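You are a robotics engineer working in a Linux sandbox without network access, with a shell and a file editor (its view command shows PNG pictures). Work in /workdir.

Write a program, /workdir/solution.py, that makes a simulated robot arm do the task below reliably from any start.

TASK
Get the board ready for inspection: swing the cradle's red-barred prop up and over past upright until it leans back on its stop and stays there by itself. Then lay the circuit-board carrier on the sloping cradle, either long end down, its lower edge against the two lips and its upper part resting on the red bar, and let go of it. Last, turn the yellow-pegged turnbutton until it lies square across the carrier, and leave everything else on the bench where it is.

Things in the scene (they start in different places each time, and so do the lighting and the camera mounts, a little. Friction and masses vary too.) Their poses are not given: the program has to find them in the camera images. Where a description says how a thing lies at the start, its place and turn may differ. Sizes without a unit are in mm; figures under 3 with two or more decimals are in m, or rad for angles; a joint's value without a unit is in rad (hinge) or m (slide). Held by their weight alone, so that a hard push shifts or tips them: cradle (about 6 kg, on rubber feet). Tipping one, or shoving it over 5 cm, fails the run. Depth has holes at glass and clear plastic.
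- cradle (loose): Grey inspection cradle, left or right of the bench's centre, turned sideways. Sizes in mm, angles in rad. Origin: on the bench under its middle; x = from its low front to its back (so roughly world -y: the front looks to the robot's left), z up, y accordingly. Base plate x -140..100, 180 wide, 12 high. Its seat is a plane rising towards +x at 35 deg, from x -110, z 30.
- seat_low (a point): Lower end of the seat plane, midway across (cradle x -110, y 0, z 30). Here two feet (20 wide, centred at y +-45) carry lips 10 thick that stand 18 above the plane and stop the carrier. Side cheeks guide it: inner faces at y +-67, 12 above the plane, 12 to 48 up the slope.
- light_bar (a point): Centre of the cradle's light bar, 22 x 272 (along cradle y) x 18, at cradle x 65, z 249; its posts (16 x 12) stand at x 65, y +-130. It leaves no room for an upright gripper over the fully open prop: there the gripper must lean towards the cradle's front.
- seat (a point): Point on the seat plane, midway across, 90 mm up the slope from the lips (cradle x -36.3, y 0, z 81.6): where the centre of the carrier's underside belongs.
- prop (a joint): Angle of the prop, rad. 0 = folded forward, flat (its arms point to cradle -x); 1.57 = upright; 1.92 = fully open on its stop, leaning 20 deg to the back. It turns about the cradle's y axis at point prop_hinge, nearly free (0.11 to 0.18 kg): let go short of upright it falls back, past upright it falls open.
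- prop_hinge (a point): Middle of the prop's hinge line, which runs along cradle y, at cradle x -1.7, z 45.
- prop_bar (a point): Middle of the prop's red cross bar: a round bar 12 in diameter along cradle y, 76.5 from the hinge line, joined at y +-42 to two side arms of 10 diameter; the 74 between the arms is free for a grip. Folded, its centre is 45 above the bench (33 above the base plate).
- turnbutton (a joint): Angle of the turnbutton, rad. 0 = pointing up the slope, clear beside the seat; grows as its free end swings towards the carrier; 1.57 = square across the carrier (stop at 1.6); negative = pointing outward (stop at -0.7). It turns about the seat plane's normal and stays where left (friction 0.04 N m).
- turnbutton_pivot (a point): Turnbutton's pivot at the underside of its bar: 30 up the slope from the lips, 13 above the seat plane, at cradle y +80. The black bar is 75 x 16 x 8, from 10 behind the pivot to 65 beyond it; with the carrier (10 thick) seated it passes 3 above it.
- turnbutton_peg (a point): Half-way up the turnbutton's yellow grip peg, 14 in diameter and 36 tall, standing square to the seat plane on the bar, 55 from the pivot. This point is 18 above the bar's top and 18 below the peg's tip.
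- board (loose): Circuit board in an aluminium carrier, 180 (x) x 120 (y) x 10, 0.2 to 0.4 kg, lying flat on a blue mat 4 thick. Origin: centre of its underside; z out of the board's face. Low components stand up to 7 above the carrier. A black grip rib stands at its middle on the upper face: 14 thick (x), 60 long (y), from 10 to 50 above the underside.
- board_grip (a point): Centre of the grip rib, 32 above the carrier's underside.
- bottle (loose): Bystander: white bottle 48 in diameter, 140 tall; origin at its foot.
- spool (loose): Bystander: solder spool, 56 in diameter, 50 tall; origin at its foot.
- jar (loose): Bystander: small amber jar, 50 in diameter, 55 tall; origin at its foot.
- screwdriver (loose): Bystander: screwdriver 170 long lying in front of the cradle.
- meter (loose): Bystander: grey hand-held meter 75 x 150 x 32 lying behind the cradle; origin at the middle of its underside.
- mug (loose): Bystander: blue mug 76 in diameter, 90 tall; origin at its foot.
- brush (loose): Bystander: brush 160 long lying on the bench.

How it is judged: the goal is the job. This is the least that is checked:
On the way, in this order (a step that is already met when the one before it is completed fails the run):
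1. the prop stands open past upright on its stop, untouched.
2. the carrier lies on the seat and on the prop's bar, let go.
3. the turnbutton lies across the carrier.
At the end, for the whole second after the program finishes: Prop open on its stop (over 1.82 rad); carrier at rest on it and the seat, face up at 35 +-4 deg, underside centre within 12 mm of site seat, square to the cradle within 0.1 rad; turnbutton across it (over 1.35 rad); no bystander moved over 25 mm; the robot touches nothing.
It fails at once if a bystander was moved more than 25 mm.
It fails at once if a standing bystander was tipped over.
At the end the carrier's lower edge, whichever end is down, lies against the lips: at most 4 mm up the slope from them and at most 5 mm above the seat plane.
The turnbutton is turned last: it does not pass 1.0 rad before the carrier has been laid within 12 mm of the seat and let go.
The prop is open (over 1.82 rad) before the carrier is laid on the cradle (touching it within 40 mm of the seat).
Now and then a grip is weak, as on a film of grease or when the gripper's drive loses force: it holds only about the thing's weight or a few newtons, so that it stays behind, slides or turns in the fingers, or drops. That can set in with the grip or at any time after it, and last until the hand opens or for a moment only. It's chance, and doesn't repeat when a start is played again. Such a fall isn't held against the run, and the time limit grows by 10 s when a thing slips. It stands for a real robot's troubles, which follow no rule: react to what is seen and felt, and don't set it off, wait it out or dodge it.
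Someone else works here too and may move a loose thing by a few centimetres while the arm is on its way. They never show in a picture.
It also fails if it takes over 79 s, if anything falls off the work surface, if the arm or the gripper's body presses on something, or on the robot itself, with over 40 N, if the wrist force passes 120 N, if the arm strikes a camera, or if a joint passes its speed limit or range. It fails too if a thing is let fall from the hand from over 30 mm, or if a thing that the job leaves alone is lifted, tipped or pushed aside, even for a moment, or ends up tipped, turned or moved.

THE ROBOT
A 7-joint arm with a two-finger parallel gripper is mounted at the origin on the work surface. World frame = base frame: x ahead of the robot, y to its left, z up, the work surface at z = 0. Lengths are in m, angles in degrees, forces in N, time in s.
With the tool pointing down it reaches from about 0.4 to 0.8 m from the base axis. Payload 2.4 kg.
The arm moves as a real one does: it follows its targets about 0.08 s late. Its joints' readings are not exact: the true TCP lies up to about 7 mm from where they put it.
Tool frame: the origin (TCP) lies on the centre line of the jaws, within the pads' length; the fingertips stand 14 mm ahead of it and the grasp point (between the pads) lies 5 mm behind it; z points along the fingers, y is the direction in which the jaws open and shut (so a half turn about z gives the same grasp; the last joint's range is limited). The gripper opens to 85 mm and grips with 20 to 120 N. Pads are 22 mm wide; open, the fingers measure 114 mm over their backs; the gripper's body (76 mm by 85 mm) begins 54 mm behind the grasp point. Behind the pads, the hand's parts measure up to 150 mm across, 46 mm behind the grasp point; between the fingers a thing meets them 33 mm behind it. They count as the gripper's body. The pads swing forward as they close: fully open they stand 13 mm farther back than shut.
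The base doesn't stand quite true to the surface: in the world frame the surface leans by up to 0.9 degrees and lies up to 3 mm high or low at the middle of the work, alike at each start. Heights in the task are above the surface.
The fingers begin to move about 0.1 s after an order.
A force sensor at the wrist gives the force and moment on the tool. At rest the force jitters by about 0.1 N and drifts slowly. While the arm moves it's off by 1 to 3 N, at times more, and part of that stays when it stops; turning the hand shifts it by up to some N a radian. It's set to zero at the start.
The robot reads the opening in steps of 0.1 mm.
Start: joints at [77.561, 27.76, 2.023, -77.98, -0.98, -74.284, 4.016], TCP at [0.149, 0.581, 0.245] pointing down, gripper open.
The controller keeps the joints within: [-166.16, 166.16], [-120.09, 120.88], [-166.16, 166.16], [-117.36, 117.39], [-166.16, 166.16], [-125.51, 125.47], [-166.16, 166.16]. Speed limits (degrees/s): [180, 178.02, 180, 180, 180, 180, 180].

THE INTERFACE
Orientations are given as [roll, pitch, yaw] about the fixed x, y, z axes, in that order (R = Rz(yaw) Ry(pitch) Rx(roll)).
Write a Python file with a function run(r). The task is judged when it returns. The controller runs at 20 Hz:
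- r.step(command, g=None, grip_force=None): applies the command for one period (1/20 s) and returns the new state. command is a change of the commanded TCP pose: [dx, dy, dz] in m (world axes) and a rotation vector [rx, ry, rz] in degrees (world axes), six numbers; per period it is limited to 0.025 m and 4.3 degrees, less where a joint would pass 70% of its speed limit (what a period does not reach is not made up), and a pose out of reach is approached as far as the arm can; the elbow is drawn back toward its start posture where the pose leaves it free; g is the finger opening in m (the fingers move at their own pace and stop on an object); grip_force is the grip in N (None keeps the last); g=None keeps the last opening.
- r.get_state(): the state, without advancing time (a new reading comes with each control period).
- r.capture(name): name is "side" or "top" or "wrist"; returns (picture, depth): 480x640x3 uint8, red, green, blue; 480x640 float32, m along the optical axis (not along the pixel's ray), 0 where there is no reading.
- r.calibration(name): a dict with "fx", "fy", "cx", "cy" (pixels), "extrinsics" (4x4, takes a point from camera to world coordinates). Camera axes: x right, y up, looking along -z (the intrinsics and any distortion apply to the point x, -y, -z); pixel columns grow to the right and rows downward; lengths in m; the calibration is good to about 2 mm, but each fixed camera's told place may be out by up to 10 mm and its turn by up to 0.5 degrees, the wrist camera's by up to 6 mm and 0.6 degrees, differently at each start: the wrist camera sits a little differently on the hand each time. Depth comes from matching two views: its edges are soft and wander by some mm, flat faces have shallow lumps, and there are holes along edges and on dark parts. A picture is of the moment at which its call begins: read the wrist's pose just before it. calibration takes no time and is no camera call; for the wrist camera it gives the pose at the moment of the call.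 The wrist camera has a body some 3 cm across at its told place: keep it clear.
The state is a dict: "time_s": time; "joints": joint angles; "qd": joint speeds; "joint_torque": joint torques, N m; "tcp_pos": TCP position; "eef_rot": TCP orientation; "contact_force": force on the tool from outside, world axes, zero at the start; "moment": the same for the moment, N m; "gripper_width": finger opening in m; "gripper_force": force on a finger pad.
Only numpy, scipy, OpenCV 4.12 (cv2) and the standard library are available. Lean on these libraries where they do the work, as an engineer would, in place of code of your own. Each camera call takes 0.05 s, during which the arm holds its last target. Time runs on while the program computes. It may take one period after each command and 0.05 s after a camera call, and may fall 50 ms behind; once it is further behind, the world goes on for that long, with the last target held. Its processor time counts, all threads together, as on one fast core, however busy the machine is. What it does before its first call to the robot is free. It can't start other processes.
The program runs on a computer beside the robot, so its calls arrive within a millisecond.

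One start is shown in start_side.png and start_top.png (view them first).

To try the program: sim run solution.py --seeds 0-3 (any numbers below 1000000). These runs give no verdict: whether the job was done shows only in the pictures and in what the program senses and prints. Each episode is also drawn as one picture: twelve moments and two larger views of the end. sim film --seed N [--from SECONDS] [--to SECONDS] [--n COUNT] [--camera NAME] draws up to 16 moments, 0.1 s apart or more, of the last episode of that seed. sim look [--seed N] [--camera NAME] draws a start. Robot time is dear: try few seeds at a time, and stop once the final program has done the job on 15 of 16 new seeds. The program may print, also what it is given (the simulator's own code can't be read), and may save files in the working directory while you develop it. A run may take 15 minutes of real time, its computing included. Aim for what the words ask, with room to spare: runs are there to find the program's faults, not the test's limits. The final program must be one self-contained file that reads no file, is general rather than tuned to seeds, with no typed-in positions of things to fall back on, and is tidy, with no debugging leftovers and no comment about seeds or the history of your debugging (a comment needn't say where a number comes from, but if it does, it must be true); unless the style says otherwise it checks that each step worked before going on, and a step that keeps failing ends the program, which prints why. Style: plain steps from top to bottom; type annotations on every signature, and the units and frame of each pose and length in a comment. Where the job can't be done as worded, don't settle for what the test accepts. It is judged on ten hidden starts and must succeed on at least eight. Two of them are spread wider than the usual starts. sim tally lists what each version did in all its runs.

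View /workdir/start_side.png

View /workdir/start_top.png

```bash
cd /workdir; ls -la; sim --help; sim run --help; sim film --help; sim look --help; nproc; python3 -V
```

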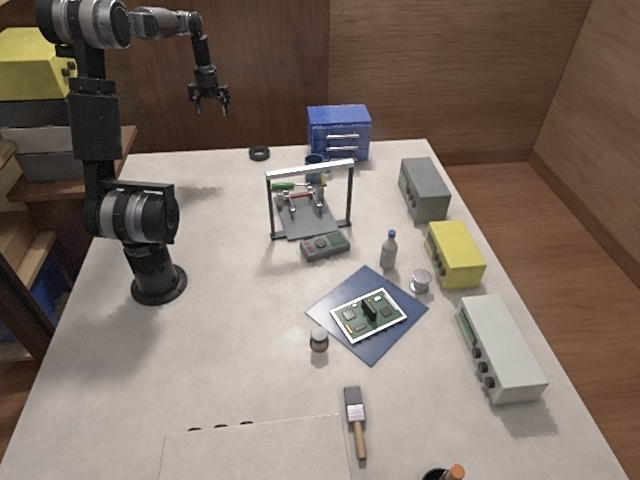

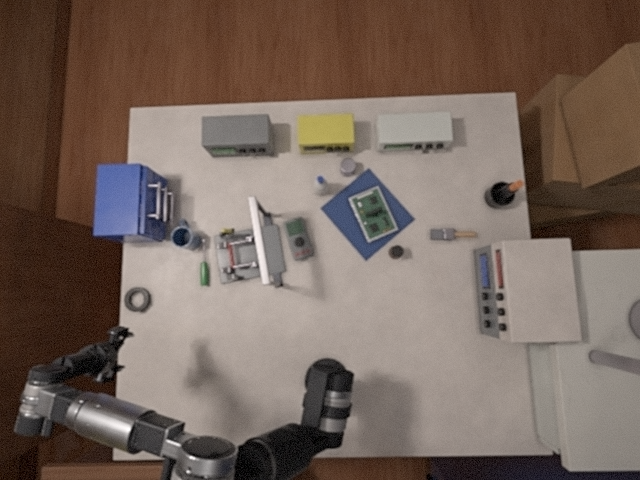

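```text
total 864
drwxr-xr-x  3 agent agent   4096 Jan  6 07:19 .
drwxr-xr-x 23 root  root    4096 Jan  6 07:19 ..
drwxr-xr-x  2 agent agent   4096 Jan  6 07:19 pics
-rw-r--r--  1 agent agent 409091 Jan  1  1970 start_side.png
-rw-r--r--  1 agent agent 462567 Jan  1  1970 start_top.png
usage: sim [-h] {run,look,film,tally} ...

positional arguments:
  {run,look,film,tally}

options:
  -h, --help            show this help message and exit
usage: sim run [-h] [--seeds SEEDS] [--film] program

positional arguments:
  program

options:
  -h, --help     show this help message and exit
  --seeds SEEDS
  --film
usage: sim film [-h] [--seed SEED] [--from START] [--to STOP] [--n N]
                [--camera CAMERA]

options:
  -h, --help       show this help message and exit
  --seed SEED
  --from START
  --to STOP
  --n N
  --camera CAMERA
usage: sim look [-h] [--seed SEED] [--camera CAMERA]

options:
  -h, --help       show this help message and exit
  --seed SEED
  --camera CAMERA
4
Python 3.13.15
```

```bash
cd /workdir; sim look --seed 1; sim look --seed 2 --camera top; sim look --seed 3 --camera wrist; ls pics; python3 -c "import matplotlib; print(1)"; python3 -c "import scipy,cv2;print(scipy.__version__)"
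```

```text
picture: /workdir/pics/look_1.png
picture: /workdir/pics/look_2.png
picture: /workdir/pics/look_3.png
look_1.png
look_2.png
look_3.png
1.16.1
Traceback (most recent call last):
  File "<string>", line 1, in <module>
    import matplotlib; print(1)
    ^^^^^^^^^^^^^^^^^
ModuleNotFoundError: No module named 'matplotlib'
```

View /workdir/pics/look_1.png

View /workdir/pics/look_2.png

View /workdir/pics/look_3.png

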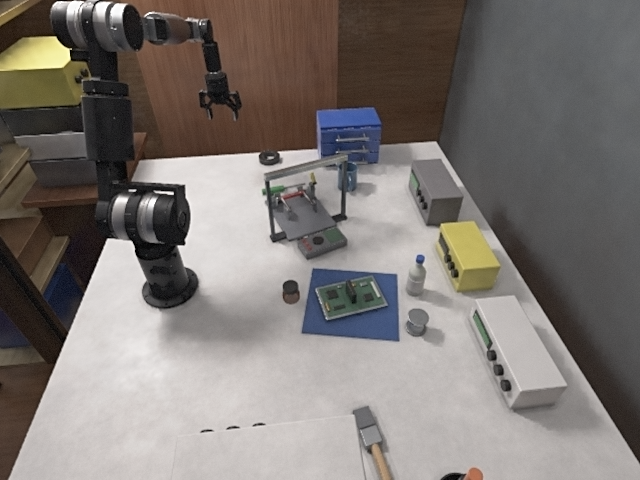

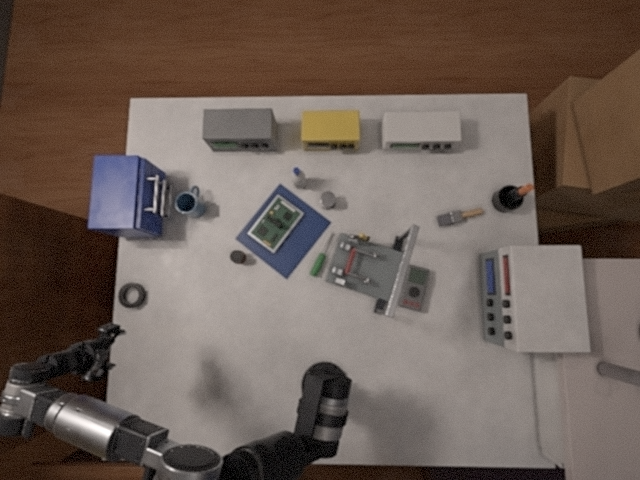

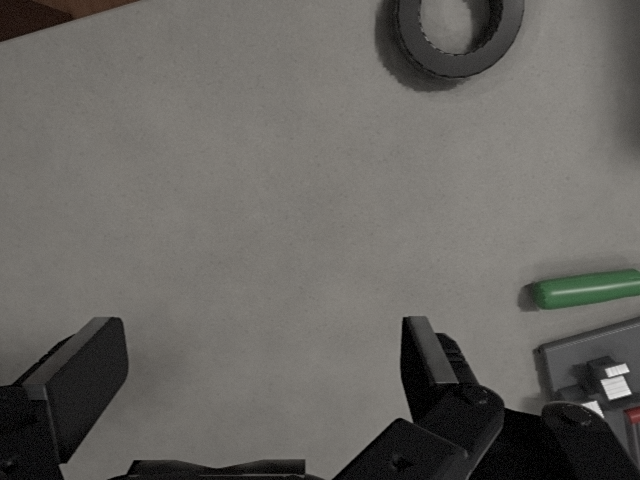

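```bash
cd /workdir; mkdir -p data dev; cat > dev/p0.py <<'E'
import numpy as np, pickle, time, os
def run(r):
    s=r.get_state(); print(s)
    d={'state':s}
    for n in ['side','top','wrist']:
        d[n]=(r.capture(n),r.calibration(n))
        print(n,d[n][1])
    k=len(os.listdir('/workdir/data'))
    pickle.dump(d,open(f'/workdir/data/start_{time.time_ns()}.pkl','wb'))
E
sim run dev/p0.py --seeds 0-3; ls data; sim tally
```

```text
seed 0: ran (1.45 s)
  peaks (forces smoothed over 0.04 s; joint_speed as a share of its limit): {'wrist_N': 0.02, 'joint_speed': 0.0}
  printed:
    {'time_s': 0.0, 'joints': array([ 77.56109112,  27.81854103,   2.02673735, -78.02877563,
            -0.97453905, -74.28400991,   4.01660663]), 'qd': array([-0.13713694, -0.05943702, -0.11614988, -0.00988861,  0.0424009 ,
            0.17063266,  0.02188375]), 'joint_torque': array([-4.81231798e-04, -3.52049440e+01, -1.57109534e+00,  1.42059557e+01,
           -6.30951741e-01, -5.69526030e-03,  2.80713854e-02]), 'tcp_pos': array([0.14875014, 0.58085883, 0.24430321]), 'eef_rot': array([-1.79999864e+02,  1.14604164e-01,  7.56379432e+01]), 'contact_force': array([0., 0., 0.]), 'moment': array([-0.00405777, -0.00262471, -0.00610352]), 'gripper_force': 0.0, 'gripper_width': 0.085384}
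    side {'fx': 415.46522933781205, 'fy': 415.46522933781205, 'cx': 326.19901227243855, 'cy': 233.10660920141854, 'extrinsics': array([[ 0.9872837 ,  0.11621433, -0.10846714,  0.34993601],
           [-0.15833426,  0.65800389, -0.7361801 , -0.86660991],
           [-0.01418287,  0.74399268,  0.66803723,  0.92791116],
           [ 0.        ,  0.        ,  0.        ,  1.        ]])}
    top {'fx': 362.94485523564975, 'fy': 362.94485523564975, 'cx': 319.9770912374153, 'cy': 242.63428107555495, 'extrinsics': array([[ 0.00816585,  0.99067296, -0.13601619,  0.32084852],
           [-0.99994915,  0.00728493, -0.00697307, -0.0215982 ],
           [-0.00591716,  0.13606622,  0.99068207,  1.30390386],
           [ 0.        ,  0.        ,  0.        ,  1.        ]])}
    wrist {'fx': 455.2307588801772, 'fy': 455.2307588801772, 'cx': 326.04713907446234, 'cy': 236.47099236256852, 'extrinsics': array([[ 9.68910647e-01,  2.37152972e-01,  7.05026685e-02,
             1.86060254e-01],
           [-2.47410422e-01,  9.28171035e-01,  2.78004701e-01,
             6.46488397e-01],
           [ 4.91106176e-04, -2.86804809e-01,  9.57988914e-01,
             3.72636541e-01],
           [ 0.00000000e+00,  0.00000000e+00,  0.00000000e+00,
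             1.00000000e+00]])}
seed 1: ran (1.45 s)
  peaks (forces smoothed over 0.04 s; joint_speed as a share of its limit): {'wrist_N': 0.02, 'joint_speed': 0.0}
  printed:
    {'time_s': 0.0, 'joints': array([ 77.56119897,  27.81863987,   2.02658695, -78.02888298,
            -0.97450859, -74.28372465,   4.01639347]), 'qd': array([-0.11716344, -0.00871149,  0.14444319,  0.10827363,  0.05954629,
            0.06695461,  0.06101548]), 'joint_torque': array([ 3.61737998e-03, -3.51744465e+01, -1.55643405e+00,  1.42422597e+01,
           -6.03784898e-01,  6.01794098e-03,  2.75938756e-02]), 'tcp_pos': array([0.14875034, 0.58085928, 0.24430153]), 'eef_rot': array([-1.79999895e+02,  1.14525163e-01,  7.56381245e+01]), 'contact_force': array([0., 0., 0.]), 'moment': array([ 0.00602302, -0.01378039,  0.00407707]), 'gripper_force': 0.0, 'gripper_width': 0.085384}
    side {'fx': 415.46522933781205, 'fy': 415.46522933781205, 'cx': 326.19901227243855, 'cy': 233.10660920141854, 'extrinsics': array([[ 0.99299013,  0.08307518, -0.0840781 ,  0.36652995],
           [-0.11799632,  0.65526908, -0.74612284, -0.86957008],
           [-0.00689051,  0.75081352,  0.6604783 ,  0.92421631],
           [ 0.        ,  0.        ,  0.        ,  1.        ]])}
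    top {'fx': 362.94485523564975, 'fy': 362.94485523564975, 'cx': 319.9770912374153, 'cy': 242.63428107555495, 'extrinsics': array([[ 1.43565041e-02,  9.89940299e-01, -1.40755448e-01,
             3.15284847e-01],
           [-9.99737254e-01,  1.67270018e-02,  1.56725808e-02,
             7.07254262e-04],
           [ 1.78693360e-02,  1.40493461e-01,  9.89920337e-01,
             1.28273460e+00],
           [ 0.00000000e+00,  0.00000000e+00,  0.00000000e+00,
             1.00000000e+00]])}
    wrist {'fx': 455.2307588801772, 'fy': 455.2307588801772, 'cx': 326.04713907446234, 'cy': 236.47099236256852, 'extrinsics': array([[ 9.68910647e-01,  2.37152972e-01,  7.05026685e-02,
             1.86059597e-01],
           [-2.47410422e-01,  9.28171035e-01,  2.78004701e-01,
             6.46488684e-01],
           [ 4.91106176e-04, -2.86804809e-01,  9.57988914e-01,
             3.72637577e-01],
           [ 0.00000000e+00,  0.00000000e+00,  0.00000000e+00,
             1.00000000e+00]])}
seed 2: ran (1.45 s)
  peaks (forces smoothed over 0.04 s; joint_speed as a share of its limit): {'wrist_N': 0.02, 'joint_speed': 0.0}
  printed:
    {'time_s': 0.0, 'joints': array([ 77.56134413,  27.81864356,   2.02665631, -78.02878569,
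            -0.97462592, -74.28363813,   4.01646534]), 'qd': array([ 0.08459621,  0.04578549,  0.07882468, -0.10946559,  0.04268494,
           -0.00273892,  0.01879396]), 'joint_torque': array([-1.03141953e-03, -3.52024398e+01, -1.60201507e+00,  1.42056231e+01,
           -6.22596608e-01, -3.62543403e-03, -4.91655195e-03]), 'tcp_pos': array([0.14874906, 0.58086095, 0.24430219]), 'eef_rot': array([-1.79999963e+02,  1.14338709e-01,  7.56382894e+01]), 'contact_force': array([0., 0., 0.]), 'moment': array([ 0.00151688,  0.00791364, -0.00431007]), 'gripper_force': 0.0, 'gripper_width': 0.085384}
    side {'fx': 415.46522933781205, 'fy': 415.46522933781205, 'cx': 326.19901227243855, 'cy': 233.10660920141854, 'extrinsics': array([[ 0.99154003,  0.06611428, -0.11170173,  0.35262575],
           [-0.12773342,  0.64999151, -0.74912964, -0.85624572],
           [ 0.02307701,  0.75706006,  0.6529376 ,  0.9331057 ],
           [ 0.        ,  0.        ,  0.        ,  1.        ]])}
    top {'fx': 362.94485523564975, 'fy': 362.94485523564975, 'cx': 319.9770912374153, 'cy': 242.63428107555495, 'extrinsics': array([[ 0.00177807,  0.99068691, -0.13614802,  0.31660402],
           [-0.99929887, -0.0033314 , -0.03729176, -0.02989604],
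           [-0.03739803,  0.13611887,  0.98998638,  1.28827895],
           [ 0.        ,  0.        ,  0.        ,  1.        ]])}
    wrist {'fx': 455.2307588801772, 'fy': 455.2307588801772, 'cx': 326.04713907446234, 'cy': 236.47099236256852, 'extrinsics': array([[ 9.68910647e-01,  2.37152972e-01,  7.05026685e-02,
             1.86057942e-01],
           [-2.47410422e-01,  9.28171035e-01,  2.78004701e-01,
             6.46487553e-01],
           [ 4.91106176e-04, -2.86804809e-01,  9.57988914e-01,
             3.72638593e-01],
           [ 0.00000000e+00,  0.00000000e+00,  0.00000000e+00,
             1.00000000e+00]])}
seed 3: ran (1.45 s)
  peaks (forces smoothed over 0.04 s; joint_speed as a share of its limit): {'wrist_N': 0.02, 'joint_speed': 0.0}
  printed:
    {'time_s': 0.0, 'joints': array([ 77.56123953,  27.81862415,   2.0265486 , -78.02879794,
            -0.97436344, -74.28378147,   4.01649935]), 'qd': array([ 0.01329914,  0.07274276, -0.02998482, -0.07766359, -0.02348927,
           -0.11983098,  0.00098182]), 'joint_torque': array([ 2.99315574e-02, -3.51894163e+01, -1.58609263e+00,  1.41777711e+01,
           -6.23389489e-01,  1.40761175e-02,  3.39588476e-02]), 'tcp_pos': array([0.14874961, 0.58085967, 0.24430219]), 'eef_rot': array([-1.79999771e+02,  1.14490402e-01,  7.56379845e+01]), 'contact_force': array([0., 0., 0.]), 'moment': array([-0.00400858, -0.00557265, -0.00852155]), 'gripper_force': 0.0, 'gripper_width': 0.085384}
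    side {'fx': 415.46522933781205, 'fy': 415.46522933781205, 'cx': 326.19901227243855, 'cy': 233.10660920141854, 'extrinsics': array([[ 0.99398682,  0.06322525, -0.08940225,  0.36726972],
           [-0.10877052,  0.66417633, -0.7396207 , -0.85223825],
           [ 0.01261615,  0.74489756,  0.66705956,  0.92269439],
           [ 0.        ,  0.        ,  0.        ,  1.        ]])}
    top {'fx': 362.94485523564975, 'fy': 362.94485523564975, 'cx': 319.9770912374153, 'cy': 242.63428107555495, 'extrinsics': array([[ 0.0150454 ,  0.99529365, -0.09572975,  0.34500766],
           [-0.99985379,  0.01419771, -0.00953006, -0.0333428 ],
           [-0.00812606,  0.09585914,  0.99536174,  1.32035814],
           [ 0.        ,  0.        ,  0.        ,  1.        ]])}
    wrist {'fx': 455.2307588801772, 'fy': 455.2307588801772, 'cx': 326.04713907446234, 'cy': 236.47099236256852, 'extrinsics': array([[ 9.68910647e-01,  2.37152972e-01,  7.05026685e-02,
             1.86059580e-01],
           [-2.47410422e-01,  9.28171035e-01,  2.78004701e-01,
             6.46488258e-01],
           [ 4.91106176e-04, -2.86804809e-01,  9.57988914e-01,
             3.72637224e-01],
           [ 0.00000000e+00,  0.00000000e+00,  0.00000000e+00,
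             1.00000000e+00]])}
4 run
start_1799220036352561876.pkl
start_1799220036355400918.pkl
start_1799220036617441346.pkl
start_1799220037092582366.pkl
version 1, dev/p0.py: 4 runs, on seeds 0-3; peak wrist force 0 N, highest fall 0 mm, largest shift of a thing to be left alone 0 mm
The program as it stands hasn't run.
```

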